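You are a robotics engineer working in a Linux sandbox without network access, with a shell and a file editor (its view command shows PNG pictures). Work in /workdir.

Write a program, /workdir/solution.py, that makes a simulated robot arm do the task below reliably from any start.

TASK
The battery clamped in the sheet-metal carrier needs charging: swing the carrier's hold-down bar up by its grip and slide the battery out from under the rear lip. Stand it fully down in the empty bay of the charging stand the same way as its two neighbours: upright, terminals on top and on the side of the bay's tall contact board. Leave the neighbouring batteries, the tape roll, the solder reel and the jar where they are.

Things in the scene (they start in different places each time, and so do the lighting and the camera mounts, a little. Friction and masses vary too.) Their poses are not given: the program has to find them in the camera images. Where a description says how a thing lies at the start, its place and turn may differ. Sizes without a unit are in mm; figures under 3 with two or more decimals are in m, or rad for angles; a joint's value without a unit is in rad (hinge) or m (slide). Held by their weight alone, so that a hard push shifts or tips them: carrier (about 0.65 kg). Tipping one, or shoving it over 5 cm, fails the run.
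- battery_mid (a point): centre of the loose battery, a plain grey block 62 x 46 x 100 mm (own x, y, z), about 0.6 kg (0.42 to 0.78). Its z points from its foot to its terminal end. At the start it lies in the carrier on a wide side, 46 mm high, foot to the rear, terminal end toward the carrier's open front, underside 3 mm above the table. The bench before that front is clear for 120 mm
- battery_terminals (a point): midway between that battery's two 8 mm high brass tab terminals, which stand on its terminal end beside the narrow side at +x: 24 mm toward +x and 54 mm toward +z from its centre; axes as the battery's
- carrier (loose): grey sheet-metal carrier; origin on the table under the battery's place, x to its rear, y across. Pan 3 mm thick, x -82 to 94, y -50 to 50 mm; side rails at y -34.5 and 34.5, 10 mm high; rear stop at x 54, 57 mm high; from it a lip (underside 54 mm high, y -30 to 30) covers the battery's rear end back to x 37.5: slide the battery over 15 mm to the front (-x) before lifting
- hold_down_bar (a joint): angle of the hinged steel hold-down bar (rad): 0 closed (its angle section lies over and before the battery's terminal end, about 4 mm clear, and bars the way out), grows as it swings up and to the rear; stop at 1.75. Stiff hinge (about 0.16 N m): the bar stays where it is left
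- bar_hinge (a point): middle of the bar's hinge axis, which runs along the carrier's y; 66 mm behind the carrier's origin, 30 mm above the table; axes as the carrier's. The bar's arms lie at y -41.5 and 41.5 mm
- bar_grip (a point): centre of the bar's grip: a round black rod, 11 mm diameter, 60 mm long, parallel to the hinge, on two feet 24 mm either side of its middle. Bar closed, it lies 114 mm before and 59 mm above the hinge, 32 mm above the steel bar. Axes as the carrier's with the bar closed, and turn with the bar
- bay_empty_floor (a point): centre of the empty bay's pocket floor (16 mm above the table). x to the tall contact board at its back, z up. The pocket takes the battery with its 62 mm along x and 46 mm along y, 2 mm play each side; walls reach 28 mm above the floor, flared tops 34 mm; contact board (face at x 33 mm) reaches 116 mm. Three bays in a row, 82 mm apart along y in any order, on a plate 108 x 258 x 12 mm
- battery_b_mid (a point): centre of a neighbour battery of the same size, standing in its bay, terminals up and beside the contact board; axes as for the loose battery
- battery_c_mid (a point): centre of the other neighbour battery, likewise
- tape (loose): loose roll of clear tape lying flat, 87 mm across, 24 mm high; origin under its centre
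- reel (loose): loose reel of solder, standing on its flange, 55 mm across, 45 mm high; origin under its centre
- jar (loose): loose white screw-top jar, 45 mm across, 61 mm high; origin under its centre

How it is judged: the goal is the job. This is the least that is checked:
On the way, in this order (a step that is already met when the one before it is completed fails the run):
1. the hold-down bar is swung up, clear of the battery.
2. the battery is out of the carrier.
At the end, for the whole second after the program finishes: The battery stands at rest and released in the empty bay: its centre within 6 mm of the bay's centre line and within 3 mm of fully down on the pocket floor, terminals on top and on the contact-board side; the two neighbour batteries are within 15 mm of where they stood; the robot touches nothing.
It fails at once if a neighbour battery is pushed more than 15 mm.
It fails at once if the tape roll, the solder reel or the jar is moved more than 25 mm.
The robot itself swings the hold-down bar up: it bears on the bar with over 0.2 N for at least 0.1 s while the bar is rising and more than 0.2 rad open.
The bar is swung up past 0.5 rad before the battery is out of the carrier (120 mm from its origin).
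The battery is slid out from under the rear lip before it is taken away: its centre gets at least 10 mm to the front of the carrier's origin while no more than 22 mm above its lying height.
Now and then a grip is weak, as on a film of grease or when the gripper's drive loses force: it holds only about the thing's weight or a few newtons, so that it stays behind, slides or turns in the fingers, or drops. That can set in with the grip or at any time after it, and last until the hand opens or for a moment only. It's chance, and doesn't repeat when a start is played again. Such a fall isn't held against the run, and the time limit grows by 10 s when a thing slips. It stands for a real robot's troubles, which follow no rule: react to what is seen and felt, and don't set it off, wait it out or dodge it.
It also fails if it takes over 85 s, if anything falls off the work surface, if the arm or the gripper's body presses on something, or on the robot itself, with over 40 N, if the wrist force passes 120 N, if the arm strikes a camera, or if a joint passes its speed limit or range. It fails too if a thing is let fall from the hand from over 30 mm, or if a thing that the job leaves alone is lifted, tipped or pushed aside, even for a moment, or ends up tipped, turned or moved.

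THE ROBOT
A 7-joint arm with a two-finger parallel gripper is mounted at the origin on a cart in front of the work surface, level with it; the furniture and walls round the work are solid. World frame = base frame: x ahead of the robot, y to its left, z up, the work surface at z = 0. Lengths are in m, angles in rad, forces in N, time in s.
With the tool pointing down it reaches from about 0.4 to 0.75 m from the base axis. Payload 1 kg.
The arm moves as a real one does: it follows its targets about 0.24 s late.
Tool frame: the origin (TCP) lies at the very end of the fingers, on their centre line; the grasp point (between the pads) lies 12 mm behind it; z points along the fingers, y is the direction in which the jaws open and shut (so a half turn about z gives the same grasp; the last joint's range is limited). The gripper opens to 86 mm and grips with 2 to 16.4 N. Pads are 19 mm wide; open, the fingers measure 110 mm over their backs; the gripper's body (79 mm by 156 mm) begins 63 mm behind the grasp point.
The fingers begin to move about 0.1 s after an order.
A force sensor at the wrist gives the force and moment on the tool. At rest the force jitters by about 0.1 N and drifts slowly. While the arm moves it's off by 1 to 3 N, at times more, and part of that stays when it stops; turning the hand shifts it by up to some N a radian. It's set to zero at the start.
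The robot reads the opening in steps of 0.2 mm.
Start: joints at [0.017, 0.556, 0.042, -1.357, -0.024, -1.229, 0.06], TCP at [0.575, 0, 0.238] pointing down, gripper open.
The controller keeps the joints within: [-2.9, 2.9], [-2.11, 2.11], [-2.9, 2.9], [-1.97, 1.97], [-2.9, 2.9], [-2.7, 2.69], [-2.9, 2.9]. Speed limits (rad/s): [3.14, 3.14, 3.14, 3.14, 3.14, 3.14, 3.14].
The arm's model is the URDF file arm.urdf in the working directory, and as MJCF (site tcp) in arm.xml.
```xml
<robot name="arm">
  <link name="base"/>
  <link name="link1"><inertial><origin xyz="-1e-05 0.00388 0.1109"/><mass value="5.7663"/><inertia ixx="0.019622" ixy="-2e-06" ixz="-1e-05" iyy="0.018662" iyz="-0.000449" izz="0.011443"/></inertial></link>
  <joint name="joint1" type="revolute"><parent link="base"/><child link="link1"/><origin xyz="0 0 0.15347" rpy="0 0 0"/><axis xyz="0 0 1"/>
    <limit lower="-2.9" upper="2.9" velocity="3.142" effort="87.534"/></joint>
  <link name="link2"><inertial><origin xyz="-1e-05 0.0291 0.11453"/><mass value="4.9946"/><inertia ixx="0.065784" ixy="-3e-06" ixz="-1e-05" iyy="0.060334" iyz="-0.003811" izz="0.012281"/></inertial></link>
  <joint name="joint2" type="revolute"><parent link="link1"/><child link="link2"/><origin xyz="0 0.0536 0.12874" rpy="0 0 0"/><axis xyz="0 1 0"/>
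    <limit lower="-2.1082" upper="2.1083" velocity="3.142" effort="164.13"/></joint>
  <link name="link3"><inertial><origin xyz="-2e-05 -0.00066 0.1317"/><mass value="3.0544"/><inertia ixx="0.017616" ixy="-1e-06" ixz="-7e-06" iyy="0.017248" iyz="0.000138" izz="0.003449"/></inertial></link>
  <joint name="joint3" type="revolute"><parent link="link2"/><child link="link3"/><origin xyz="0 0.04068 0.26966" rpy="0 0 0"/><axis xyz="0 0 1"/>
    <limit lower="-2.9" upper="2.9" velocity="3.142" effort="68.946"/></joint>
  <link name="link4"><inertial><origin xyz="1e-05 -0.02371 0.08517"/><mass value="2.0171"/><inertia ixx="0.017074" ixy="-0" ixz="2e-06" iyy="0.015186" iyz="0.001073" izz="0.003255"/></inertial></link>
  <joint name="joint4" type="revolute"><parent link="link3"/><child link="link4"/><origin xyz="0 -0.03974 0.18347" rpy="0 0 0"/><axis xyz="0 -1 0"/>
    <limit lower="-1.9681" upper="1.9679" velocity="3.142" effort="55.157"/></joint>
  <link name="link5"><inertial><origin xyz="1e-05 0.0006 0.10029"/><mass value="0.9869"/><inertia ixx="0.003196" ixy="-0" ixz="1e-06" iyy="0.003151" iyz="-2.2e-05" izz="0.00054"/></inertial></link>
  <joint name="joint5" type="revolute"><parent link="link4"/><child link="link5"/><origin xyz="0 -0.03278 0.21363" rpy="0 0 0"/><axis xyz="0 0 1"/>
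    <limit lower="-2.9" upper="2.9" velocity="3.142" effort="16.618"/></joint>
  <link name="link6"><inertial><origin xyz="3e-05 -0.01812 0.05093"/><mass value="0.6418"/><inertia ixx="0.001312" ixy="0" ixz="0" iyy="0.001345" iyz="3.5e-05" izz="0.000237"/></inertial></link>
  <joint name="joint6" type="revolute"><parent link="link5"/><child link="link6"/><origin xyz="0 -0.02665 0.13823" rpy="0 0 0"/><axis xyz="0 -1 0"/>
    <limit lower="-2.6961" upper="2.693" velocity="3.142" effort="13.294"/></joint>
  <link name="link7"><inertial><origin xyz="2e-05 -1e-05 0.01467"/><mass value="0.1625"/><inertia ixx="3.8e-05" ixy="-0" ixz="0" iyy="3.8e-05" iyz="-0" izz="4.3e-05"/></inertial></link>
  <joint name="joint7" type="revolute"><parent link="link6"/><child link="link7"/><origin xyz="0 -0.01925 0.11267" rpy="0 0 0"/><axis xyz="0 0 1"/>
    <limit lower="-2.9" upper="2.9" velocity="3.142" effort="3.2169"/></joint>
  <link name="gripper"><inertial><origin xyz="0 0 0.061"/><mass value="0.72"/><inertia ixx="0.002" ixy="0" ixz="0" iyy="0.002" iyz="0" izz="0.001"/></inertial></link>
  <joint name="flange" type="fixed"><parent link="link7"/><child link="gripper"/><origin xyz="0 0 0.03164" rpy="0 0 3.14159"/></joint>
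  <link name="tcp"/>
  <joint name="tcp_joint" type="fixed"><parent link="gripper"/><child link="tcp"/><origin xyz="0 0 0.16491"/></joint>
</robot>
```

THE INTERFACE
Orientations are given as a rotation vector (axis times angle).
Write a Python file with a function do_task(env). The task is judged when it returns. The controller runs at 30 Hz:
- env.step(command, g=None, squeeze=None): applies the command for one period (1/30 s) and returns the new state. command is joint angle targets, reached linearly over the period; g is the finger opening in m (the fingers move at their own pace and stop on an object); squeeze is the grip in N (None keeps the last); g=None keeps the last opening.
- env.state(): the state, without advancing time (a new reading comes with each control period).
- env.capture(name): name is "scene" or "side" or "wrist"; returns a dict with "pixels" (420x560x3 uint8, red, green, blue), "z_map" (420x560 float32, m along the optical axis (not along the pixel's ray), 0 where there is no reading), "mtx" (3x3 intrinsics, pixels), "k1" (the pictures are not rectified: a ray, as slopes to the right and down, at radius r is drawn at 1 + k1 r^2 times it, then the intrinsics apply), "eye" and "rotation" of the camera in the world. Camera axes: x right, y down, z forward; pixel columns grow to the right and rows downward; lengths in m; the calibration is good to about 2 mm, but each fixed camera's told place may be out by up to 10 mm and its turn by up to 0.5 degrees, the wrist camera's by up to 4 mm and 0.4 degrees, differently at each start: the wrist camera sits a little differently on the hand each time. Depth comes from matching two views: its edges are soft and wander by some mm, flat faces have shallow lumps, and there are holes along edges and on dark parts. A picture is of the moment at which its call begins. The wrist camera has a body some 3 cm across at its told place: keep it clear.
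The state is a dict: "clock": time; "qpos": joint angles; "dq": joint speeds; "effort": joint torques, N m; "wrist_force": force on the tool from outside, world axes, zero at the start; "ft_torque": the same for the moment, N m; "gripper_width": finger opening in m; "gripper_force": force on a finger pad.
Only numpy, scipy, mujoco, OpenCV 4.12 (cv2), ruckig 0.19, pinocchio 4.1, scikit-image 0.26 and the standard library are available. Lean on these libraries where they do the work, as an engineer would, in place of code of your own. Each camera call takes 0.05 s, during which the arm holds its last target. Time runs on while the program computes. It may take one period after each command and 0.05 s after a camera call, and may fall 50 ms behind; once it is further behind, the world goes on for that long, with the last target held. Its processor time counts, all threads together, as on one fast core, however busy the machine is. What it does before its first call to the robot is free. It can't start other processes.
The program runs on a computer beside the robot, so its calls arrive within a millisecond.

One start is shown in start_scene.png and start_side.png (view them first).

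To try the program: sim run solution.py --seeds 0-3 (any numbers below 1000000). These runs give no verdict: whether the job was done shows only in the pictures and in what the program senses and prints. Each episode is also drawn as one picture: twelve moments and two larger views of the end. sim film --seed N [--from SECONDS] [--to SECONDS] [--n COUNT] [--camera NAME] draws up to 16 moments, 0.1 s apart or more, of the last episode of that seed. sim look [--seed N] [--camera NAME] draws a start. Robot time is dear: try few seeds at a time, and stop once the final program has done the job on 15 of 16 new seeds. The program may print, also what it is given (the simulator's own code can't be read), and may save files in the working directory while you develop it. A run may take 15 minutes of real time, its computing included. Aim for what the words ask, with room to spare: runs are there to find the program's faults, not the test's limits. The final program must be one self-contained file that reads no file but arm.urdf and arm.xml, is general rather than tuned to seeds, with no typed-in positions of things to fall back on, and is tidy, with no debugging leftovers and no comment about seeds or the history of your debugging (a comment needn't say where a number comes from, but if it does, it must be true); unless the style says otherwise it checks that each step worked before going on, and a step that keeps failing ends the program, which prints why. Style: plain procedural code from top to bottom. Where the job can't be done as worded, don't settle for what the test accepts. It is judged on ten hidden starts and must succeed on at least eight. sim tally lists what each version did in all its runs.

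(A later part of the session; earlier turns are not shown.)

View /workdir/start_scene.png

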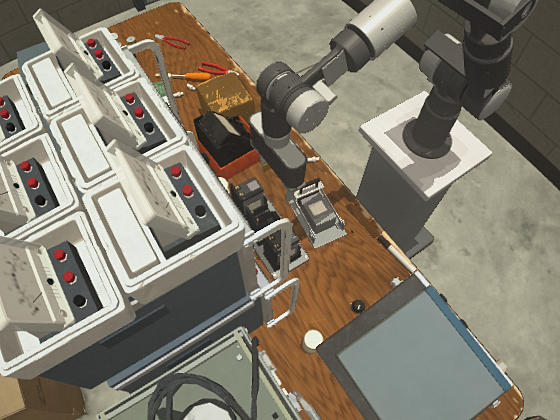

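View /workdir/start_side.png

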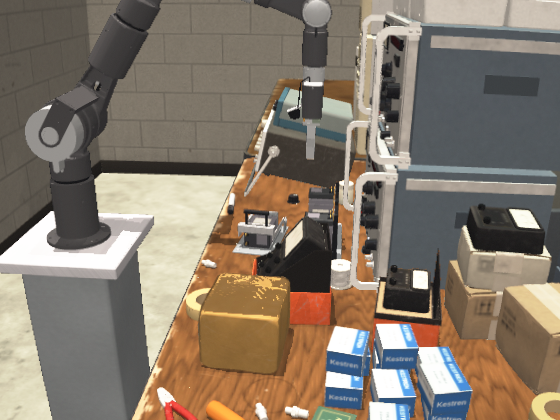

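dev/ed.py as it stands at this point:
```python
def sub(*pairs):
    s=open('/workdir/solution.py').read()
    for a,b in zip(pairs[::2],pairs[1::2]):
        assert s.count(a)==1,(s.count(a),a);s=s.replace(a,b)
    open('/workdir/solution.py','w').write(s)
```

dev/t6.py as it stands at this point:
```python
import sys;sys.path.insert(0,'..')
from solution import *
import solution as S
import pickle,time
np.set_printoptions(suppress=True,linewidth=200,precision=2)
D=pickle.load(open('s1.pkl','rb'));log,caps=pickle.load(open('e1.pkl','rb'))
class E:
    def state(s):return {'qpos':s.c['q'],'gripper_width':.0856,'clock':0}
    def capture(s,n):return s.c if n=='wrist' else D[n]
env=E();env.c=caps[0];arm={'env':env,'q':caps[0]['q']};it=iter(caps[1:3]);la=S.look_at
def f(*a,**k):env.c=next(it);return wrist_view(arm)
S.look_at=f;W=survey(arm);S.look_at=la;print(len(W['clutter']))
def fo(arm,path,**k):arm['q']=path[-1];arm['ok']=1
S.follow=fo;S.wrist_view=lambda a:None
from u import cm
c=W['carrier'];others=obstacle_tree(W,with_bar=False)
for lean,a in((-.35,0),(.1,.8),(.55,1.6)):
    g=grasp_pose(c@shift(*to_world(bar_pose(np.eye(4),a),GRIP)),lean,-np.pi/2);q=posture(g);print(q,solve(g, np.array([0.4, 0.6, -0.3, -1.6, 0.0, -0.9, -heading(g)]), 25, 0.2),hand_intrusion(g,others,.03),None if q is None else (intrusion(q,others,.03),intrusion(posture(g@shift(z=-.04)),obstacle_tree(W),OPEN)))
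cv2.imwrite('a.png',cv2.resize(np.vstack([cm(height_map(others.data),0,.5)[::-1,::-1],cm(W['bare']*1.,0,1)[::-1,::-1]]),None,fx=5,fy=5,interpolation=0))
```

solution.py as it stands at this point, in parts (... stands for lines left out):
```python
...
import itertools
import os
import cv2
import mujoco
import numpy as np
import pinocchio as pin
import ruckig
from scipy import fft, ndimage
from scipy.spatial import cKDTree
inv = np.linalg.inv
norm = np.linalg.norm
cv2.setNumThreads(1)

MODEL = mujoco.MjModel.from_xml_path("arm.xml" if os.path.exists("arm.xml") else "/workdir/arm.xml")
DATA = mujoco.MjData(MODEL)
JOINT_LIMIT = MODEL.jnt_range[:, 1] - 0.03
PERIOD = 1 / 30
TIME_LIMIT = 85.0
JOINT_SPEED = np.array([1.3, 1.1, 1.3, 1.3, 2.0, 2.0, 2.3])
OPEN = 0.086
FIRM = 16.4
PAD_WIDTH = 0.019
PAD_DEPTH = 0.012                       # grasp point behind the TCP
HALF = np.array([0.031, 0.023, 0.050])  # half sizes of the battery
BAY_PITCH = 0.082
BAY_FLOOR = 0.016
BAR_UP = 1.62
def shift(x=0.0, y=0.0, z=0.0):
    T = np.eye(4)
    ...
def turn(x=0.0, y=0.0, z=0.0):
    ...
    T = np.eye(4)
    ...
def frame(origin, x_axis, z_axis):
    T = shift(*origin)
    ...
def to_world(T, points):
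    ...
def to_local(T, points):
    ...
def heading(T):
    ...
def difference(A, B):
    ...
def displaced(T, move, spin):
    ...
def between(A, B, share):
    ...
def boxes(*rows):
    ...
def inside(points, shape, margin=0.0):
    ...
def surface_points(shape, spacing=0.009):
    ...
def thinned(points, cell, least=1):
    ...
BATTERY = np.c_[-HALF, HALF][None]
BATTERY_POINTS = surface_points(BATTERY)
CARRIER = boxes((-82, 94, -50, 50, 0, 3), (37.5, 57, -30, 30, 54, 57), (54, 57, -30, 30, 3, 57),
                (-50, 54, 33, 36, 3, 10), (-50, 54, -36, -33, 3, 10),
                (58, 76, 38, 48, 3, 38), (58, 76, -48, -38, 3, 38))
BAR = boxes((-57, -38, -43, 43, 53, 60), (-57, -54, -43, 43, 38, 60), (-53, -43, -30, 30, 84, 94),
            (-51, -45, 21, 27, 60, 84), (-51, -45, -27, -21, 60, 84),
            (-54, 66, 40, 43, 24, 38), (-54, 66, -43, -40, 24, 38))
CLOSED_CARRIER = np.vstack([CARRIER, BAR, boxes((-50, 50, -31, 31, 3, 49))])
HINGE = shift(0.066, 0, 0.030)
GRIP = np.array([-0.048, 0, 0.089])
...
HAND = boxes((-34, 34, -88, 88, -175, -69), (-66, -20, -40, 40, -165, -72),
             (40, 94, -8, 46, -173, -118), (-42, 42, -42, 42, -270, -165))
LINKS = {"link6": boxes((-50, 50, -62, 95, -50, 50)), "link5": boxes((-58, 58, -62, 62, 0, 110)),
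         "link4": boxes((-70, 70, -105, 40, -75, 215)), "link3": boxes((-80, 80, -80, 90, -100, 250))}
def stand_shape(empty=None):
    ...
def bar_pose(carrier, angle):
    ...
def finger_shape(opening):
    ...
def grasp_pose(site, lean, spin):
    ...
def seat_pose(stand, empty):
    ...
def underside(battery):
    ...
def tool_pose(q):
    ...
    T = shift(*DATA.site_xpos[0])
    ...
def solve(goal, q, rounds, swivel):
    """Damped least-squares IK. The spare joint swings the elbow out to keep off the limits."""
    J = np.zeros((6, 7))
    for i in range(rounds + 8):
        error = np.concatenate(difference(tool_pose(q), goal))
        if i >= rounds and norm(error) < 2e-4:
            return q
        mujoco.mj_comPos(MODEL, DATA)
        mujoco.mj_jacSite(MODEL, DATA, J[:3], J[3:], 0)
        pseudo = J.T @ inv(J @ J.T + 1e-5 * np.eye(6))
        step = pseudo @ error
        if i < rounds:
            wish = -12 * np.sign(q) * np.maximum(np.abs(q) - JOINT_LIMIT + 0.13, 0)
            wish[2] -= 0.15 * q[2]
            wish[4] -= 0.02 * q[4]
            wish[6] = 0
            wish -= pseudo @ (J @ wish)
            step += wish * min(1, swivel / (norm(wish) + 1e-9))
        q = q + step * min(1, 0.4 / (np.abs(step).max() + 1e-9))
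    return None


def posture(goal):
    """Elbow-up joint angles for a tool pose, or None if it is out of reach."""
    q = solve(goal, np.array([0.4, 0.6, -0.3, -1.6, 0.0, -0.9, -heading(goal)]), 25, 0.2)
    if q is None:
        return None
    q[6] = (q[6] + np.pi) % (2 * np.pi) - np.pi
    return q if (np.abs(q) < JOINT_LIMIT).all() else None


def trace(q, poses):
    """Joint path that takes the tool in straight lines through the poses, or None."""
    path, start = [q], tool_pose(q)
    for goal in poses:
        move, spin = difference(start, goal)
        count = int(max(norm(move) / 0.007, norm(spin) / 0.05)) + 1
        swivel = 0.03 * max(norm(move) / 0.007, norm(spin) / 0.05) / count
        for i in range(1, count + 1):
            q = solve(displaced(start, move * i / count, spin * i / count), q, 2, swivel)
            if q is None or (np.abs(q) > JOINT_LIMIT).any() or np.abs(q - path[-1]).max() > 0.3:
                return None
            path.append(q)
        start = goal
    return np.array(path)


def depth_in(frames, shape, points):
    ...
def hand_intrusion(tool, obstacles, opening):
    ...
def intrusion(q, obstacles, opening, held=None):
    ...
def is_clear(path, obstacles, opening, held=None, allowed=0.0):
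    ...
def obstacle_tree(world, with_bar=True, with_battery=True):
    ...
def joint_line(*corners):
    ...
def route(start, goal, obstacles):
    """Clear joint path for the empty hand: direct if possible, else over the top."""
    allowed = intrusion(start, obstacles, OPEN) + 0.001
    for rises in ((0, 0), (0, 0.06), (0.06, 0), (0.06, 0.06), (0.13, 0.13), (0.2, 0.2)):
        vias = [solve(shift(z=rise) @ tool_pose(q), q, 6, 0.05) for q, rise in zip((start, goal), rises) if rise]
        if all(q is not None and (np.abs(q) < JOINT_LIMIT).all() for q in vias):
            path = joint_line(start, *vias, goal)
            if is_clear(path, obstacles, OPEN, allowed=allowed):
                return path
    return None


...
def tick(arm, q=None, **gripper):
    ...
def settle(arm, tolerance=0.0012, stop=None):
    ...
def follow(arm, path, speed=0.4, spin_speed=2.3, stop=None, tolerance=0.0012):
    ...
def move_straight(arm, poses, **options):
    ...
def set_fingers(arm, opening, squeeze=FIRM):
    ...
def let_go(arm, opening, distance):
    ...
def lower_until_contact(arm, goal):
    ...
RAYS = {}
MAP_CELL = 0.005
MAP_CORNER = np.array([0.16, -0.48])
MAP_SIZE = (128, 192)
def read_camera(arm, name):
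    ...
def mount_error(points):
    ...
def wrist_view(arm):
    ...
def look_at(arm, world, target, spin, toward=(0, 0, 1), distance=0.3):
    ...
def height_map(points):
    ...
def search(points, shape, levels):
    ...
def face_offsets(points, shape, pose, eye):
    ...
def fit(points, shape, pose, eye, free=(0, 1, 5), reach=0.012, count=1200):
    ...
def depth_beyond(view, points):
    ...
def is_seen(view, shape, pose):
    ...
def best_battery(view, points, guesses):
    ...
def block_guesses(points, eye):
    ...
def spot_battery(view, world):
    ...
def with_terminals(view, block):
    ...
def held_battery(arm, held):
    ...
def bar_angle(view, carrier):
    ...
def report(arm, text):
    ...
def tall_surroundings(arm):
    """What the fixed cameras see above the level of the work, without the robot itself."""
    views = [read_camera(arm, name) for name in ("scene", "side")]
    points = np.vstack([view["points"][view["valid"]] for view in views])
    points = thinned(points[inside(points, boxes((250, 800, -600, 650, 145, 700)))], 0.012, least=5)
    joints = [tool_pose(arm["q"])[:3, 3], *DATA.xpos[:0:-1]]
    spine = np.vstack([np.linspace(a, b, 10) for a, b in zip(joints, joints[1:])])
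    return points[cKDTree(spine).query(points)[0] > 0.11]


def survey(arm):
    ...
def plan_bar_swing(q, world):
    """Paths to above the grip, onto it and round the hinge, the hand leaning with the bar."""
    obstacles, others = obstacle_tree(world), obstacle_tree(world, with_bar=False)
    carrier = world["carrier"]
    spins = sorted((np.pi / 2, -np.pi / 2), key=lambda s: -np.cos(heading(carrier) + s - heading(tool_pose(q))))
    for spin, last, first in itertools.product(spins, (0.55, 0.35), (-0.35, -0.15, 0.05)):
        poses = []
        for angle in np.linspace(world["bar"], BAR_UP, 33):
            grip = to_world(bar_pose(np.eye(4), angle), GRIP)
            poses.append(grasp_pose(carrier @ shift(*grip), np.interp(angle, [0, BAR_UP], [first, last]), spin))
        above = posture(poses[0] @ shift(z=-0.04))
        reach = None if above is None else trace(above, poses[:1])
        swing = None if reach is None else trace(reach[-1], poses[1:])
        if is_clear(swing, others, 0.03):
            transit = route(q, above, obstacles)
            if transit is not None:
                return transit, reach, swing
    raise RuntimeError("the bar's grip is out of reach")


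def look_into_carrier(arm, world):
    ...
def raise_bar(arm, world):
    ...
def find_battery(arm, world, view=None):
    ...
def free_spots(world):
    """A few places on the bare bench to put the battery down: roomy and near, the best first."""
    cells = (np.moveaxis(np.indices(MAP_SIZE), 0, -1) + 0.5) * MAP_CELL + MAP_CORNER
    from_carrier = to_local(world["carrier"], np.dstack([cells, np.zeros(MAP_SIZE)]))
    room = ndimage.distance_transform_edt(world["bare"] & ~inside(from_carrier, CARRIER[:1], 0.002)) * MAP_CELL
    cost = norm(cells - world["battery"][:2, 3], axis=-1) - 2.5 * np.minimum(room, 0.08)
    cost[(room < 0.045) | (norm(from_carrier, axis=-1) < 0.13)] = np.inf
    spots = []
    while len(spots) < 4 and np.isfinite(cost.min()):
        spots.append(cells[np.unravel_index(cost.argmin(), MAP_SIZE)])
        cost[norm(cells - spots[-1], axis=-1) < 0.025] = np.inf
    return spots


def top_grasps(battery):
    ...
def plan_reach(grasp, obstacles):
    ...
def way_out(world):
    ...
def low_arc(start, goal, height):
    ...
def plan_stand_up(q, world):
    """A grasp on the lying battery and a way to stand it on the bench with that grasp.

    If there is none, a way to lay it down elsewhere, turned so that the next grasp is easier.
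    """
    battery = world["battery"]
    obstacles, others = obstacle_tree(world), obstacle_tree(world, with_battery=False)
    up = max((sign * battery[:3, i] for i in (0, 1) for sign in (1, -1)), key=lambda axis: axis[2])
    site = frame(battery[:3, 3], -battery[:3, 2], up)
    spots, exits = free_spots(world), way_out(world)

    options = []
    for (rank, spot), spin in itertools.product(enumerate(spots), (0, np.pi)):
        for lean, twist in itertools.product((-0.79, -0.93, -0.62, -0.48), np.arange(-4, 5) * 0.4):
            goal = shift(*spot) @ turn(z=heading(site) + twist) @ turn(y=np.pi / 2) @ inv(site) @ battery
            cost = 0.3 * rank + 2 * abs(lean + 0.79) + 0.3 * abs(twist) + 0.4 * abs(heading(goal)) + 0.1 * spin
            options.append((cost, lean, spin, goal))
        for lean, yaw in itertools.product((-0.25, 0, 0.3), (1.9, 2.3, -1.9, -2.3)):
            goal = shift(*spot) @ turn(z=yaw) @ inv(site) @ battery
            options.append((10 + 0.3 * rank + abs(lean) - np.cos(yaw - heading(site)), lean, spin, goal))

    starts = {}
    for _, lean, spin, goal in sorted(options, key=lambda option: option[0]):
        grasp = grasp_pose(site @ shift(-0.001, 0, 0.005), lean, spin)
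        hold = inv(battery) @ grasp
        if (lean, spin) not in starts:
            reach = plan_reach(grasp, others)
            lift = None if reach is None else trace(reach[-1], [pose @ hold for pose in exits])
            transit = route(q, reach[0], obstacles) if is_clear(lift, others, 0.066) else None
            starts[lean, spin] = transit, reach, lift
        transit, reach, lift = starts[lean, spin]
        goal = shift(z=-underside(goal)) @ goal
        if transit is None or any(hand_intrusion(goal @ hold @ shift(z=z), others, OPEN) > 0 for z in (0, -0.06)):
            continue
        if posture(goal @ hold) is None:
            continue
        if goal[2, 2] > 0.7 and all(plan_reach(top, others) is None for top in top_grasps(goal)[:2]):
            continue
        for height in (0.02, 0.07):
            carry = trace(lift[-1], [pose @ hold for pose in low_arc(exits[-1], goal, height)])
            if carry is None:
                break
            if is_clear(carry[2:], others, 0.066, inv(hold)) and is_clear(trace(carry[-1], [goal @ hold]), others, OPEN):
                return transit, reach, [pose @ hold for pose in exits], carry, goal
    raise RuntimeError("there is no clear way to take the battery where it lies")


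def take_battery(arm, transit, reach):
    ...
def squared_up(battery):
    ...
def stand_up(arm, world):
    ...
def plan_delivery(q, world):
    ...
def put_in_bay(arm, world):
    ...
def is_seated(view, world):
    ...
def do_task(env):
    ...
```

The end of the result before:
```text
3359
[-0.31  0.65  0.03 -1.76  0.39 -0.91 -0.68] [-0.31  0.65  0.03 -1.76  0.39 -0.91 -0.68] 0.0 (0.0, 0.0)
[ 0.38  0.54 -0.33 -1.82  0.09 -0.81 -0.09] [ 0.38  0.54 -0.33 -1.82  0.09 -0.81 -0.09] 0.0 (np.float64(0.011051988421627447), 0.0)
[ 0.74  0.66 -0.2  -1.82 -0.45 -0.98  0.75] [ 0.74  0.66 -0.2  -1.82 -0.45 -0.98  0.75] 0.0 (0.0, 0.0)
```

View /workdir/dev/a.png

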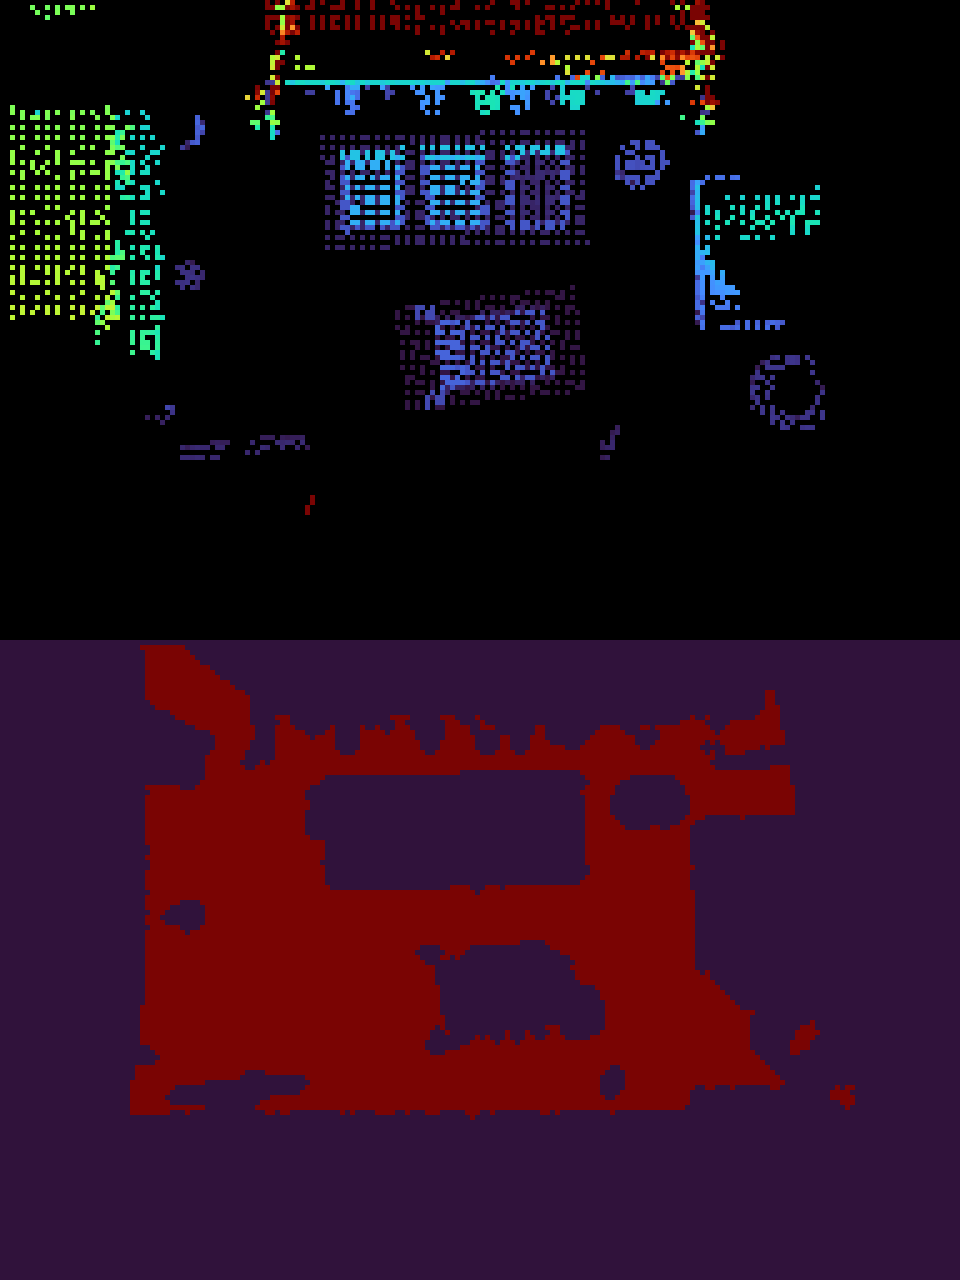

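```bash
cd /workdir/dev; python3 - <<'E'
from ed import sub
sub('''    joints = [tool_pose(arm["q"])[:3, 3], *DATA.xpos[:0:-1]]
    spine = np.vstack([np.linspace(a, b, 10) for a, b in zip(joints, joints[1:])])
    return points[cKDTree(spine).query(points)[0] > 0.11]
''','''    tip = tool_pose(arm["q"])[:3, 3]
    shoulder, elbow, wrist = (DATA.body(name).xpos for name in ("link2", "link4", "link6"))
    for a, b, radius in ((shoulder, elbow, 0.19), (elbow, wrist, 0.11), (wrist, tip, 0.115)):
        points = points[cKDTree(np.linspace(a, b, 30)).query(points)[0] > radius]
    return points
''','0.012, least=5','0.012, least=4')
s=open('t5.py').read()
s=s.replace('''    o=f"{x''','''    cells = (np.moveaxis(np.indices(MAP_SIZE), 0, -1) + 0.5) * MAP_CELL + MAP_CORNER;c3=np.dstack([cells,np.zeros(MAP_SIZE)])
    w['bare']=(W['bare']|inside(c3,boxes((385,670,-130,185,-1,1))))&~inside(to_local(w['stand'],c3),stand_shape()[:1],.002)
    o=f"{x''');open('t5.py','w').write(s)
E
OMP_NUM_THREADS=1 python3 t5.py 0 40
```

```text
3498
0.450 -0.001 60 bay [0.6  0.12] L1 bar(0.03) L1(0.02) lean53 q3 -0.7 q7 0.2 UP [ 0.53 -0.12] h128(0.12) L1(1.96) FAIL there is no clear way to carry the battery to the bay(0.15)
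0.454 0.060 114 bay [ 0.61 -0.02] L1 bar(0.03) L1(0.02) lean14 q3 -0.0 q7 -2.3 LAY [ 0.48 -0.11] h-161(0.30) L1(0.01) lean0 q3 -0.1 q7 -2.2 LAY [ 0.48 -0.11] h-161(0.06) L1(0.01) lean0 q3 -0.1 q7 -2.2 LAY [ 0.48 -0.11] h-161(0.06) L1(0.01) FAIL there is no clear way to carry the battery to the bay(0.01)
0.426 0.101 69 bay [0.61 0.07] L1 FAIL the bar's grip is out of reach(0.07)
0.426 -0.033 98 bay [0.61 0.08] L1 bar(0.03) L1(0.02) lean14 q3 -0.3 q7 -2.5 LAY [ 0.55 -0.11] h-161(0.31) L1(0.01) lean0 q3 -0.0 q7 -2.1 LAY [ 0.55 -0.11] h-161(0.03) L1(0.01) lean0 q3 -0.0 q7 -2.1 LAY [ 0.55 -0.11] h-161(0.03) L1(0.01) FAIL there is no clear way to carry the battery to the bay(0.01)
0.465 0.156 99 bay [0.61 0.18] L1 FAIL the bar's grip is out of reach(0.06)
0.454 0.056 77 bay [0.61 0.05] L1 bar(0.02) L1(0.02) lean45 q3 -0.4 q7 -2.8 UP [ 0.45 -0.11] h121(0.06) L1(0.01) del lean15 q7 -2.6 top 0.114(0.02)
0.439 0.066 77 bay [ 0.61 -0.04] L1 bar(0.04) L1(0.02) lean45 q3 -0.5 q7 0.3 UP [ 0.45 -0.1 ] h121(0.08) L1(0.02) del lean15 q7 -2.6 top 0.114(0.02)
0.434 0.077 63 bay [0.62 0.2 ] L1 bar(0.03) L1(0.02) lean14 q3 -0.7 q7 -2.1 LAY [ 0.5  -0.08] h-161(0.05) L1(0.01) lean0 q3 -0.1 q7 -2.1 LAY [ 0.5  -0.08] h-161(0.11) L1(0.01) lean0 q3 -0.1 q7 -2.1 LAY [ 0.5  -0.08] h-161(0.11) L1(0.01) FAIL there is no clear way to carry the battery to the bay(0.01)
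0.460 -0.047 78 bay [0.59 0.14] L1 bar(0.03) L1(0.03) lean45 q3 0.1 q7 -2.6 UP [ 0.41 -0.19] h-169(0.19) L1(0.04) del lean15 q7 2.7 top 0.239(0.12)
0.427 0.029 70 bay [ 0.59 -0.  ] L1 bar(0.03) L1(0.02) lean53 q3 -0.7 q7 0.2 UP [ 0.5  -0.12] h114(0.09) L1(2.79) del lean15 q7 -2.4 top 0.114(0.03)
0.452 -0.016 115 bay [0.6  0.08] L1 bar(0.03) L1(0.02) lean14 q3 -0.0 q7 0.8 LAY [ 0.49 -0.16] h-161(0.07) L1(0.01) lean0 q3 -0.1 q7 -2.2 LAY [ 0.49 -0.16] h-161(0.04) L1(0.01) lean0 q3 -0.1 q7 -2.2 LAY [ 0.49 -0.16] h-161(0.03) L1(0.01) FAIL there is no clear way to carry the battery to the bay(0.01)
0.443 0.150 88 bay [0.6  0.17] L1 FAIL the bar's grip is out of reach(0.06)
0.463 0.041 103 bay [ 0.61 -0.01] L1 bar(0.02) L1(0.02) lean53 q3 0.1 q7 -2.6 UP [ 0.5  -0.12] h-167(0.10) L1(0.02) del lean15 q7 2.8 top 0.114(0.03)
0.454 0.096 114 bay [0.6 0.1] L1 bar(0.03) L1(0.02) lean14 q3 -0.0 q7 -2.2 LAY [ 0.48 -0.07] h-161(0.05) L1(0.01) lean0 q3 -0.2 q7 -2.2 LAY [ 0.48 -0.07] h-161(0.17) L1(0.01) lean0 q3 -0.2 q7 -2.2 LAY [ 0.48 -0.07] h-161(0.17) L1(0.01) FAIL there is no clear way to carry the battery to the bay(0.01)
0.464 -0.057 110 bay [0.61 0.14] L1 bar(0.03) L1(0.02) FAIL there is no clear way to take the battery where it lies(0.19)
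0.461 0.121 87 bay [0.59 0.2 ] L1 FAIL the bar's grip is out of reach(0.06)
0.436 0.059 85 bay [ 0.62 -0.1 ] L1 bar(0.02) L1(0.02) lean53 q3 -0.1 q7 -2.8 UP [ 0.45 -0.11] h83(0.09) L1(0.01) del lean15 q7 -2.1 top 0.114(0.02)
0.426 0.098 59 bay [0.61 0.07] L1 bar(0.04) L1(0.02) FAIL there is no clear way to take the battery where it lies(0.04)
0.428 0.125 62 bay [ 0.61 -0.03] L1 FAIL the bar's grip is out of reach(0.06)
0.435 -0.007 111 bay [0.6 0. ] L1 bar(0.03) L1(0.02) lean14 q3 -0.2 q7 0.7 LAY [ 0.47 -0.15] h-161(0.17) L1(0.01) lean0 q3 -0.1 q7 -2.3 LAY [ 0.47 -0.15] h-161(0.04) L1(0.01) lean0 q3 -0.1 q7 -2.3 LAY [ 0.47 -0.15] h-161(0.03) L1(0.01) FAIL there is no clear way to carry the battery to the bay(0.01)
0.448 0.062 107 bay [0.61 0.03] L1 bar(0.03) L1(0.02) lean14 q3 -0.2 q7 -2.3 LAY [ 0.47 -0.1 ] h-161(0.22) L1(0.01) lean0 q3 -0.1 q7 -2.2 LAY [ 0.47 -0.1 ] h-161(0.06) L1(0.01) lean0 q3 -0.1 q7 -2.2 LAY [ 0.47 -0.1 ] h-161(0.06) L1(0.01) FAIL there is no clear way to carry the battery to the bay(0.01)
0.450 0.151 80 bay [0.6  0.16] L1 FAIL the bar's grip is out of reach(0.07)
0.431 0.029 113 bay [0.6 0.2] L1 bar(0.02) L1(0.02) lean53 q3 0.1 q7 -2.7 UP [ 0.5  -0.12] h-157(0.10) L1(0.03) del lean15 q7 2.7 top 0.114(0.04)
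0.425 0.020 63 bay [0.6  0.11] L1 bar(0.03) L1(0.03) lean53 q3 -0.8 q7 0.2 UP [ 0.48 -0.14] h-161(0.09) L1(0.01) del lean15 q7 2.7 top 0.194(0.08)
0.463 -0.032 110 bay [ 0.6  -0.04] L1 bar(0.03) L1(0.02) FAIL there is no clear way to take the battery where it lies(0.28)
0.464 0.111 77 bay [0.6  0.13] L1 FAIL the bar's grip is out of reach(0.07)
0.445 0.016 118 bay [ 0.61 -0.07] L1 bar(0.02) L1(0.02) lean45 q3 0.1 q7 0.5 UP [ 0.46 -0.15] h116(0.28) L1(3.81) del lean15 q7 -2.5 top 0.114(0.03)
0.452 0.151 114 bay [0.61 0.21] L1 bar(0.02) L1(0.03) lean14 q3 0.0 q7 -2.1 LAY [ 0.47 -0.02] h-161(0.14) L1(0.01) lean45 q3 0.1 q7 -2.6 UP [ 0.46 -0.06] h107(0.27) L1(0.01) del lean15 q7 -2.3 top 0.114(0.04)
0.431 0.087 101 bay [0.6  0.05] L1 bar(0.03) L1(0.03) lean45 q3 0.1 q7 -2.6 UP [ 0.44 -0.08] h145(0.09) L1(0.01) del lean15 q7 -2.8 top 0.114(0.03)
0.448 -0.017 90 bay [ 0.61 -0.  ] L1 bar(0.03) L1(0.03) lean45 q3 0.1 q7 0.6 UP [ 0.44 -0.16] h134(0.15) L1(0.02) del lean15 q7 -2.8 top 0.114(0.03)
0.448 -0.059 104 bay [0.62 0.16] L1 bar(0.03) L1(0.02) lean14 q3 -0.0 q7 -2.4 LAY [ 0.57 -0.11] h-161(0.14) L1(0.01) FAIL there is no clear way to take the battery where it lies(0.17)
0.452 -0.017 93 bay [0.6  0.06] L1 bar(0.03) L1(0.03) lean53 q3 0.1 q7 0.5 UP [ 0.57 -0.09] h-132(0.26) L1(0.02) del lean15 q7 2.4 top 0.114(0.02)
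0.445 0.104 69 bay [ 0.61 -0.09] L1 FAIL the bar's grip is out of reach(0.07)
0.441 0.132 86 bay [0.62 0.03] L1 FAIL the bar's grip is out of reach(0.06)
0.430 -0.044 62 bay [0.61 0.01] L1 bar(0.02) L1(0.02) lean14 q3 -0.7 q7 -2.3 LAY [ 0.55 -0.11] h-161(0.20) L1(0.01) lean0 q3 -0.0 q7 -2.1 LAY [ 0.54 -0.12] h-161(0.03) L1(0.01) lean0 q3 -0.0 q7 -2.1 LAY [ 0.54 -0.12] h-161(0.03) L1(0.01) FAIL there is no clear way to carry the battery to the bay(0.01)
0.452 0.010 101 bay [ 0.61 -0.02] L1 bar(0.03) L1(0.03) lean45 q3 0.1 q7 -2.6 UP [ 0.52 -0.14] h-146(0.08) L1(0.03) del lean15 q7 2.5 top 0.114(0.02)
0.429 0.067 70 bay [0.61 0.06] L1 bar(0.03) L1(0.02) lean53 q3 -0.8 q7 0.2 UP [ 0.49 -0.09] h-154(0.15) L1(0.01) del lean15 q7 2.7 top 0.114(0.03)
0.464 0.116 87 bay [0.61 0.  ] L1 FAIL the bar's grip is out of reach(0.07)
0.462 -0.046 108 bay [0.6  0.04] L1 bar(0.03) L1(0.02) FAIL there is no clear way to take the battery where it lies(0.27)
0.444 0.033 111 bay [0.59 0.18] L1 bar(0.03) L1(0.02) lean53 q3 0.1 q7 -2.6 UP [ 0.51 -0.12] h-159(0.10) L1(0.02) del lean15 q7 2.7 top 0.114(0.04)
```

```bash
cd /workdir/dev; sed -n '1,/^S.follow/p' t5.py > t6.py; cat >> t6.py <<'E'
def which(q,ob,op,held=None):
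    tool = tool_pose(q)
    shape = np.vstack([*LINKS.values(), HAND, finger_shape(op)])
    frames = [frame(DATA.body(n).xpos, DATA.body(n).xmat[0::3], DATA.body(n).xmat[2::3]) for n in LINKS]+[tool]*6
    return [(n,round(d*1e3)) for n,d in zip(list(LINKS)+['body','brk','cam','l7','f','f'],[depth_in(f[None],s[None],ob) for f,s in zip(frames,shape)]) if d>0]
for x,y,h in ((.448,.062,107),(.452,-.016,115),(.426,-.033,98),(.463,-.04,110),(.426,.098,59),(.434,.077,63)):
    w=dict(W);c=shift(x,y)@turn(z=np.radians(h));w.update(carrier=c,bar=1.62,battery=c@frame([0,0,.026],[0,1,0],[-1,0,0]))
    ob=obstacle_tree(w,with_battery=False);print(x,y,h)
    site=c@shift(z=.026)
    for lean in(-.93,-.79,-.62,-.48,-.25):
      for spin in (0,np.pi):
        g=grasp_pose(site@shift(z=.005),lean,spin);q=solve(g, np.array([0.4, 0.6, -0.3, -1.6, 0.0, -0.9, -heading(g)]), 25, 0.2)
        print('  ',lean,round(spin),q,None if q is None else which(q,ob,.078),plan_reach(g,ob) is not None)
    if h==107:
      for tw in np.arange(-4,5)*.4:
        goal=shift(.47,-.1,.05)@turn(z=heading(site)+tw)@turn(y=np.pi/2)@inv(site)@w['battery'];g=goal@inv(w['battery'])@grasp_pose(site@shift(z=.005),-.79,0)
        q=posture(g);print('    goal',round(np.degrees(heading(goal))),q,None if q is None else which(q,ob,.086),[(posture(t),plan_reach(t,ob) is not None) for t in top_grasps(goal)[:1]])
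E
python3 t6.py
```

```text
3498
0.448 0.062 107
   -0.93 0 [-0.35  0.99  0.09 -1.6   0.71 -1.25 -2.62] [] True
   -0.93 3 [-0.35  0.99  0.09 -1.6   0.71 -1.25  0.52] [] True
   -0.79 0 [-0.3   0.91  0.08 -1.66  0.67 -1.13 -2.57] [] True
   -0.79 3 [-0.3   0.91  0.08 -1.66  0.67 -1.13  0.57] [] True
   -0.62 0 [-0.22  0.83  0.07 -1.74  0.61 -0.97 -2.48] [] True
   -0.62 3 [-0.22  0.83  0.07 -1.74  0.61 -0.97  0.66] [] True
   -0.48 0 [-0.14  0.77  0.05 -1.79  0.55 -0.85 -2.39] [] True
   -0.48 3 [-0.14  0.77  0.05 -1.79  0.55 -0.85  0.75] [] True
   -0.25 0 [ 0.13  0.75 -0.16 -1.82  0.54 -0.73 -2.29] [] True
   -0.25 3 [ 0.13  0.75 -0.16 -1.82  0.54 -0.73  0.85] [] True
    goal 105 [-0.01  1.12 -0.04 -1.16 -0.18 -1.61 -0.25] [('link6', 8), ('cam', 8)] [(array([-0.31,  0.71,  0.01, -1.71,  0.28, -0.88, -2.33]), True)]
    goal 128 [ 0.13  1.06 -0.09 -1.35 -0.34 -1.42 -0.43] [('cam', 10)] [(array([-0.25,  0.75, -0.  , -1.64,  0.19, -0.97, -2.62]), True)]
    goal 151 [ 0.27  1.   -0.15 -1.58 -0.51 -1.15 -0.56] [('cam', 11)] [(None, False)]
    goal 174 [ 0.48  0.98 -0.35 -1.82 -0.64 -0.78 -0.67] [] [(None, False)]
    goal -163 [ 0.87  1.36 -0.98 -1.85  0.6  -0.33 -1.99] [('link6', 7)] [(array([-0.06,  0.77, -0.06, -1.64, -0.07, -0.97,  2.78]), True)]
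    goal -140 None None [(array([ 0.01,  0.76, -0.09, -1.71, -0.15, -0.88,  2.49]), True)]
    goal -117 None None [(array([ 0.07,  0.73, -0.13, -1.79, -0.22, -0.75,  2.18]), True)]
    goal -94 None None [(array([ 0.24,  0.77, -0.35, -1.82, -0.03, -0.6 ,  1.65]), True)]
    goal -71 None None [(array([ 0.36,  0.83, -0.56, -1.83,  0.34, -0.49,  0.92]), True)]
0.452 -0.016 115
   -0.93 0 [-0.41  1.06  0.07 -1.41  0.55 -1.44 -2.65] [('link6', 2)] True
   -0.93 3 [-0.41  1.06  0.07 -1.41  0.55 -1.44  0.49] [('link6', 2)] True
   -0.79 0 [-0.37  0.98  0.06 -1.5   0.51 -1.3  -2.63] [] True
   -0.79 3 [-0.37  0.98  0.06 -1.5   0.51 -1.3   0.51] [] True
   -0.62 0 [-0.32  0.89  0.05 -1.6   0.46 -1.13 -2.58] [] True
   -0.62 3 [-0.32  0.89  0.05 -1.6   0.46 -1.13  0.56] [] True
   -0.48 0 [-0.26  0.82  0.04 -1.68  0.41 -0.99 -2.52] [] True
   -0.48 3 [-0.26  0.82  0.04 -1.68  0.41 -0.99  0.62] [] True
   -0.25 0 [-0.12  0.74 -0.01 -1.81  0.32 -0.76 -2.38] [] True
   -0.25 3 [-0.12  0.74 -0.01 -1.81  0.32 -0.76  0.76] [] True
0.426 -0.033 98
   -0.93 0 [-0.56  0.98  0.08 -1.64  0.68 -1.26 -2.67] [] True
   -0.93 3 [-0.56  0.98  0.08 -1.64  0.68 -1.26  0.48] [] True
   -0.79 0 [-0.51  0.9   0.07 -1.7   0.65 -1.13 -2.62] [] True
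   -0.79 3 [-0.51  0.9   0.07 -1.7   0.65 -1.13  0.52] [] True
   -0.62 0 [-0.43  0.82  0.05 -1.78  0.6  -0.98 -2.55] [] True
   -0.62 3 [-0.43  0.82  0.05 -1.78  0.6  -0.98  0.59] [] True
   -0.48 0 [-0.29  0.78 -0.06 -1.81  0.61 -0.88 -2.52] [] True
   -0.48 3 [-0.29  0.78 -0.06 -1.81  0.61 -0.88  0.62] [] True
   -0.25 0 [ 0.03  0.79 -0.34 -1.83  0.71 -0.78 -2.51] [] True
   -0.25 3 [ 0.03  0.79 -0.34 -1.83  0.71 -0.78  0.63] [] True
0.463 -0.04 110
   -0.93 0 [-0.47  1.06  0.08 -1.39  0.56 -1.44 -2.63] [('link6', 8), ('l7', 7)] False
   -0.93 3 [-0.47  1.06  0.08 -1.39  0.56 -1.44  0.52] [('link6', 8), ('cam', 4), ('l7', 7)] False
   -0.79 0 [-0.43  0.98  0.07 -1.47  0.53 -1.31 -2.6 ] [] True
   -0.79 3 [-0.43  0.98  0.07 -1.47  0.53 -1.31  0.54] [] True
   -0.62 0 [-0.37  0.89  0.06 -1.57  0.47 -1.14 -2.55] [] True
   -0.62 3 [-0.37  0.89  0.06 -1.57  0.47 -1.14  0.59] [] True
   -0.48 0 [-0.31  0.83  0.05 -1.66  0.42 -0.99 -2.49] [] True
   -0.48 3 [-0.31  0.83  0.05 -1.66  0.42 -0.99  0.65] [] True
   -0.25 0 [-0.18  0.75  0.01 -1.78  0.3  -0.77 -2.33] [] True
   -0.25 3 [-0.18  0.75  0.01 -1.78  0.3  -0.77  0.81] [] True
0.426 0.098 59
   -0.93 0 [ 0.26  1.42 -1.   -2.06  1.98 -1.89 -2.86] [] False
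   -0.93 3 [ 0.26  1.42 -1.   -2.06  1.98 -1.89  0.28] [] False
   -0.79 0 [ 0.34  1.33 -1.02 -2.05  1.93 -1.7  -2.76] [] False
   -0.79 3 [ 0.34  1.33 -1.02 -2.05  1.93 -1.7   0.38] [] False
   -0.62 0 [ 0.45  1.21 -1.01 -2.02  1.83 -1.44 -2.6 ] [] False
   -0.62 3 [ 0.45  1.21 -1.01 -2.02  1.83 -1.44  0.54] [] False
   -0.48 0 [ 0.53  1.12 -0.97 -1.97  1.7  -1.21 -2.44] [] False
   -0.48 3 [ 0.53  1.12 -0.97 -1.97  1.7  -1.21  0.7 ] [] False
   -0.25 0 [ 0.61  0.96 -0.8  -1.89  1.35 -0.85 -2.05] [] True
   -0.25 3 [ 0.61  0.96 -0.8  -1.89  1.35 -0.85  1.09] [] True
0.434 0.077 63
   -0.93 0 [ 0.16  1.34 -0.91 -1.97  1.84 -1.78 -2.91] [] False
   -0.93 3 [ 0.16  1.34 -0.91 -1.97  1.84 -1.78  0.23] [] False
   -0.79 0 [ 0.24  1.26 -0.93 -1.97  1.8  -1.61 -2.81] [] False
   -0.79 3 [ 0.24  1.26 -0.93 -1.97  1.8  -1.61  0.34] [] False
   -0.62 0 [ 0.34  1.15 -0.92 -1.96  1.71 -1.38 -2.66] [] False
   -0.62 3 [ 0.34  1.15 -0.92 -1.96  1.71 -1.38  0.49] [] False
   -0.48 0 [ 0.42  1.06 -0.88 -1.93  1.6  -1.16 -2.5 ] [] True
   -0.48 3 [ 0.42  1.06 -0.88 -1.93  1.6  -1.16  0.64] [] True
   -0.25 0 [ 0.5   0.92 -0.72 -1.87  1.25 -0.82 -2.1 ] [] True
   -0.25 3 [ 0.5   0.92 -0.72 -1.87  1.25 -0.82  1.04] [] True
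```

```bash
cd /workdir/dev; python3 - <<'E'
from ed import sub
sub('''            wish = -12 * np.sign(q) * np.maximum(np.abs(q) - JOINT_LIMIT + 0.13, 0)''','''            wish = -LIMIT_GAIN * np.sign(q) * np.maximum(np.abs(q) - JOINT_LIMIT + 0.13, 0)''',
'''            wish[6] = 0\n''','',
'PERIOD = 1 / 30','LIMIT_GAIN = np.array([2, 2, 2, 12, 2, 2, 3])\nPERIOD = 1 / 30',
'''def posture(goal):
    """Elbow-up joint angles for a tool pose, or None if it is out of reach."""
    q = solve(goal, np.array([0.4, 0.6, -0.3, -1.6, 0.0, -0.9, -heading(goal)]), 25, 0.2)
    if q is None:
        return None
    q[6] = (q[6] + np.pi) % (2 * np.pi) - np.pi
    return q if (np.abs(q) < JOINT_LIMIT).all() else None
''','''def within_limits(q):
    return q is not None and (np.abs(q) < JOINT_LIMIT).all()


def posture(goal):
    """Elbow-up joint angles for a tool pose, or None if it is out of reach."""
    rough = solve(goal, np.array([0.3, 0.6, -0.2, -1.6, 0.0, -0.9, -heading(goal)]), 8, 0.0)
    if rough is None:
        return None
    for last in sorted(rough[6] + 2 * np.pi * np.array([-1, 0, 1]), key=abs):
        q = solve(goal, np.r_[rough[:6], last], 20, 0.2) if abs(last) < 3.5 else None
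        if within_limits(q):
            return q
    return None
''','''q is None or (np.abs(q) > JOINT_LIMIT).any() or''','not within_limits(q) or',
'''all(q is not None and (np.abs(q) < JOINT_LIMIT).all() for q in vias)''','all(within_limits(q) for q in vias)',
'(0.55, 0.35), (-0.35','(0.45, 0.25, 0.1, 0.0), (-0.35',
'np.arange(-4, 5) * 0.4','np.arange(-6, 7) * 0.3',
'top_grasps(goal)[:2]','top_grasps(goal)[:3]',
'len(spots) < 4','len(spots) < 6',
)
s=open('t5.py').read().replace("    print(o)","    if 'FAIL' in o or 'LAY' in o or 'L0' in o or len(sys.argv)>3 or max(map(float,__import__('re').findall(r'\\((.*?)\\)',o)))>.6:print(o)");open('t5.py','w').write(s)
E
OMP_NUM_THREADS=1 python3 t5.py 0 100
```

```text
3498
0.426 0.101 69 bay [0.61 0.07] L1 bar(0.06) L1(0.01) lean14 q3 -0.7 q7 -2.1 LAY [ 0.43 -0.07] h-161(0.07) L1(0.01) lean45 q3 0.1 q7 -2.7 UP [ 0.43 -0.07] h-161(0.05) L1(0.05) del lean15 q7 2.7 top 0.114(0.03)
0.434 0.077 63 bay [0.62 0.2 ] L1 bar(0.03) L1(0.02) lean14 q3 -0.7 q7 -2.1 LAY [ 0.5  -0.08] h-161(0.07) L1(0.01) lean36 q3 0.1 q7 -2.5 UP [ 0.45 -0.1 ] h113(0.30) L1(0.01) del lean15 q7 -2.4 top 0.194(0.07)
0.452 -0.016 115 bay [0.6  0.08] L1 bar(0.03) L1(0.02) lean14 q3 -0.0 q7 0.8 LAY [ 0.49 -0.16] h-161(0.10) L1(0.01) lean0 q3 -0.0 q7 -2.2 LAY [ 0.49 -0.16] h-161(0.06) L1(0.01) lean0 q3 -0.0 q7 -2.2 LAY [ 0.49 -0.16] h-161(0.05) L1(0.01) FAIL there is no clear way to carry the battery to the bay(0.01)
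0.443 0.150 88 bay [0.6  0.17] L1 FAIL the bar's grip is out of reach(0.14)
0.454 0.096 114 bay [0.6 0.1] L1 bar(0.03) L1(0.02) lean14 q3 -0.0 q7 -2.2 LAY [ 0.48 -0.07] h-161(0.06) L1(0.01) lean0 q3 -0.2 q7 -2.2 LAY [ 0.48 -0.07] h-161(0.36) L1(0.01) lean0 q3 -0.2 q7 -2.2 LAY [ 0.48 -0.07] h-161(0.36) L1(0.01) FAIL there is no clear way to carry the battery to the bay(0.01)
0.464 -0.057 110 bay [0.61 0.14] L1 bar(0.03) L1(0.02) lean14 q3 0.0 q7 -2.3 LAY [ 0.59 -0.09] h-161(0.22) L1(0.01) lean0 q3 -0.0 q7 -2.0 LAY [ 0.6  -0.06] h-161(0.05) L1(0.01) lean0 q3 -0.0 q7 -2.0 LAY [ 0.6  -0.06] h-161(0.05) L1(0.01) FAIL there is no clear way to carry the battery to the bay(0.01)
0.426 0.098 59 bay [0.61 0.07] L1 bar(0.04) L1(0.02) FAIL there is no clear way to take the battery where it lies(0.06)
0.428 0.125 62 bay [ 0.61 -0.03] L1 bar(0.06) L1(0.02) lean14 q3 -0.7 q7 -2.0 LAY [ 0.47 -0.04] h-161(0.06) L1(0.01) lean45 q3 0.1 q7 -2.6 UP [ 0.45 -0.06] h-161(0.09) L1(0.03) del lean15 q7 2.8 top 0.114(0.02)
0.435 -0.007 111 bay [0.6 0. ] L1 bar(0.03) L1(0.02) lean14 q3 -0.2 q7 0.7 LAY [ 0.47 -0.15] h-161(0.49) L1(0.01) lean0 q3 -0.1 q7 -2.3 LAY [ 0.47 -0.15] h-161(0.06) L1(0.01) lean0 q3 -0.1 q7 -2.3 LAY [ 0.47 -0.15] h-161(0.05) L1(0.01) FAIL there is no clear way to carry the battery to the bay(0.01)
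0.448 0.062 107 bay [0.61 0.03] L1 bar(0.03) L1(0.02) lean14 q3 -0.2 q7 -2.3 LAY [ 0.47 -0.1 ] h-161(0.60) L1(0.01) lean0 q3 -0.1 q7 -2.2 LAY [ 0.47 -0.1 ] h-161(0.14) L1(0.01) lean0 q3 -0.1 q7 -2.2 LAY [ 0.47 -0.1 ] h-161(0.14) L1(0.01) FAIL there is no clear way to carry the battery to the bay(0.01)
0.450 0.151 80 bay [0.6  0.16] L1 FAIL the bar's grip is out of reach(0.14)
0.463 -0.032 110 bay [ 0.6  -0.04] L1 bar(0.03) L1(0.02) FAIL there is no clear way to take the battery where it lies(0.41)
0.452 0.151 114 bay [0.61 0.21] L1 bar(0.02) L1(0.02) lean14 q3 0.0 q7 -2.1 LAY [ 0.47 -0.02] h-161(0.21) L1(0.01) lean45 q3 0.1 q7 -2.6 UP [ 0.47 -0.02] h-144(0.05) L1(0.05) del lean15 q7 2.7 top 0.114(0.04)
0.448 -0.059 104 bay [0.62 0.16] L1 bar(0.03) L1(0.02) lean14 q3 -0.0 q7 -2.4 LAY [ 0.57 -0.11] h-161(0.33) L1(0.01) FAIL there is no clear way to take the battery where it lies(0.21)
0.462 -0.046 108 bay [0.6  0.04] L1 bar(0.03) L1(0.02) lean14 q3 0.0 q7 -2.3 LAY [ 0.41 -0.19] h-161(0.42) L1(0.01) lean0 q3 -0.4 q7 -2.7 LAY [ 0.41 -0.19] h-161(0.05) L1(0.01) lean0 q3 -0.4 q7 -2.7 LAY [ 0.41 -0.19] h-161(0.05) L1(0.01) FAIL there is no clear way to carry the battery to the bay(0.01)
0.457 0.011 106 bay [0.6  0.04] L1 bar(0.03) L1(0.02) lean14 q3 -0.1 q7 0.9 LAY [ 0.46 -0.15] h-161(0.08) L1(0.01) lean0 q3 -0.1 q7 -2.3 LAY [ 0.46 -0.15] h-161(0.05) L1(0.01) lean0 q3 -0.1 q7 -2.3 LAY [ 0.46 -0.15] h-161(0.05) L1(0.01) FAIL there is no clear way to carry the battery to the bay(0.01)
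0.430 0.030 58 bay [0.61 0.12] L1 bar(0.03) L1(0.02) lean14 q3 -0.8 q7 -2.2 LAY [ 0.52 -0.08] h-161(0.06) L1(0.01) lean0 q3 -0.0 q7 -2.1 LAY [ 0.52 -0.08] h-161(0.10) L1(0.01) lean0 q3 -0.0 q7 -2.1 LAY [ 0.52 -0.08] h-161(0.10) L1(0.01) FAIL there is no clear way to carry the battery to the bay(0.01)
0.442 0.033 93 bay [0.6  0.14] L1 bar(0.03) L1(0.02) lean45 q3 0.1 q7 -2.6 UP [ 0.45 -0.13] h114(0.07) L1(1.66) del lean15 q7 -2.5 top 0.194(0.07)
0.446 0.119 118 bay [0.6  0.09] L1 bar(0.03) L1(0.02) lean14 q3 -0.0 q7 -2.2 LAY [0.54 0.21] h-138(0.52) L1(0.01) lean0 q3 -0.0 q7 -1.9 LAY [0.54 0.21] h-138(0.05) L1(0.01) lean0 q3 -0.0 q7 -1.9 LAY [0.54 0.21] h-138(0.05) L1(0.01) FAIL there is no clear way to carry the battery to the bay(0.01)
0.445 -0.055 68 bay [0.61 0.03] L1 bar(0.03) L1(0.02) lean14 q3 -0.4 q7 -2.2 LAY [ 0.57 -0.09] h-161(0.40) L1(0.01) lean0 q3 -0.0 q7 -2.0 LAY [ 0.57 -0.09] h-161(0.05) L1(0.01) lean0 q3 -0.0 q7 -2.0 LAY [ 0.57 -0.09] h-161(0.05) L1(0.01) FAIL there is no clear way to carry the battery to the bay(0.01)
0.434 0.063 59 bay [0.61 0.18] L1 bar(0.03) L1(0.02) lean14 q3 -0.8 q7 -2.1 LAY [ 0.5  -0.08] h-161(0.06) L1(0.01) lean0 q3 -0.1 q7 -2.1 LAY [ 0.5  -0.08] h-161(0.26) L1(0.01) lean0 q3 -0.1 q7 -2.1 LAY [ 0.5  -0.08] h-161(0.26) L1(0.01) FAIL there is no clear way to carry the battery to the bay(0.01)
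0.428 -0.056 93 bay [0.61 0.23] L1 bar(0.03) L1(0.02) lean14 q3 -0.3 q7 -2.5 LAY [ 0.56 -0.07] h-161(0.39) L1(0.01) lean0 q3 -0.0 q7 -2.0 LAY [ 0.56 -0.07] h-161(0.08) L1(0.01) lean0 q3 -0.0 q7 -2.0 LAY [ 0.56 -0.07] h-161(0.08) L1(0.01) FAIL there is no clear way to carry the battery to the bay(0.01)
0.441 -0.009 103 bay [0.61 0.1 ] L1 bar(0.03) L1(0.02) lean53 q3 0.1 q7 -2.6 UP [ 0.52 -0.15] h124(0.36) L1(2.91) del lean7 q7 -2.5 top 0.114(0.05)
0.463 0.098 117 bay [0.61 0.15] L1 bar(0.03) L1(0.02) FAIL there is no clear way to take the battery where it lies(0.06)
0.449 0.024 92 bay [0.61 0.05] L1 bar(0.03) L1(0.02) lean45 q3 0.1 q7 -2.6 UP [ 0.45 -0.14] h113(0.07) L1(3.15) del lean15 q7 -2.5 top 0.114(0.03)
0.460 0.147 74 bay [ 0.59 -0.02] L1 FAIL the bar's grip is out of reach(0.13)
0.464 0.137 116 bay [ 0.61 -0.01] L1 bar(0.02) L1(0.02) lean14 q3 0.0 q7 -2.1 LAY [ 0.41 -0.02] h-161(0.06) L1(0.01) lean45 q3 0.1 q7 -2.7 UP [ 0.41 -0.02] h-161(0.05) L1(0.04) del lean15 q7 2.8 top 0.114(0.02)
0.435 -0.026 70 bay [ 0.6  -0.01] L1 bar(0.03) L1(0.02) lean53 q3 -0.3 q7 0.3 UP [ 0.53 -0.14] h-148(0.20) L1(0.01) FAIL there is no clear way to carry the battery to the bay(0.01)
0.434 0.083 74 bay [ 0.62 -0.06] L1 bar(0.04) L1(0.02) lean45 q3 -0.7 q7 0.3 UP [ 0.44 -0.09] h95(0.08) L1(1.07) del lean15 q7 -2.3 top 0.114(0.02)
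0.448 0.078 112 bay [0.6  0.09] L1 bar(0.03) L1(0.02) lean14 q3 -0.1 q7 -2.3 LAY [ 0.46 -0.09] h-161(0.07) L1(0.01) lean0 q3 -0.3 q7 -2.4 LAY [ 0.46 -0.09] h-161(0.32) L1(0.01) lean0 q3 -0.3 q7 -2.4 LAY [ 0.46 -0.09] h-161(0.32) L1(0.01) FAIL there is no clear way to carry the battery to the bay(0.01)
0.457 0.069 66 bay [0.59 0.12] L1 bar(0.03) L1(0.02) lean45 q3 -0.7 q7 -2.8 UP [ 0.43 -0.09] h70(0.06) L1(0.01) FAIL there is no clear way to carry the battery to the bay(0.13)
0.461 -0.002 58 bay [0.61 0.18] L1 bar(0.03) L1(0.02) lean45 q3 -0.7 q7 -2.8 UP [ 0.53 -0.14] h-143(0.12) L1(0.04) FAIL there is no clear way to carry the battery to the bay(0.01)
0.463 -0.054 69 bay [0.6  0.02] L1 bar(0.03) L1(0.02) lean14 q3 -0.3 q7 -2.1 LAY [ 0.59 -0.08] h-161(0.37) L1(0.01) lean0 q3 -0.0 q7 -2.0 LAY [ 0.59 -0.08] h-161(0.05) L1(0.01) lean0 q3 -0.0 q7 -2.0 LAY [ 0.59 -0.08] h-161(0.05) L1(0.01) FAIL there is no clear way to carry the battery to the bay(0.01)
0.460 0.072 105 bay [0.6  0.03] L1 bar(0.03) L1(0.02) lean14 q3 -0.1 q7 -2.2 LAY [ 0.46 -0.1 ] h-161(0.19) L1(0.01) lean0 q3 -0.2 q7 -2.3 LAY [ 0.46 -0.1 ] h-161(0.10) L1(0.01) lean0 q3 -0.2 q7 -2.3 LAY [ 0.46 -0.1 ] h-161(0.10) L1(0.01) FAIL there is no clear way to carry the battery to the bay(0.01)
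```

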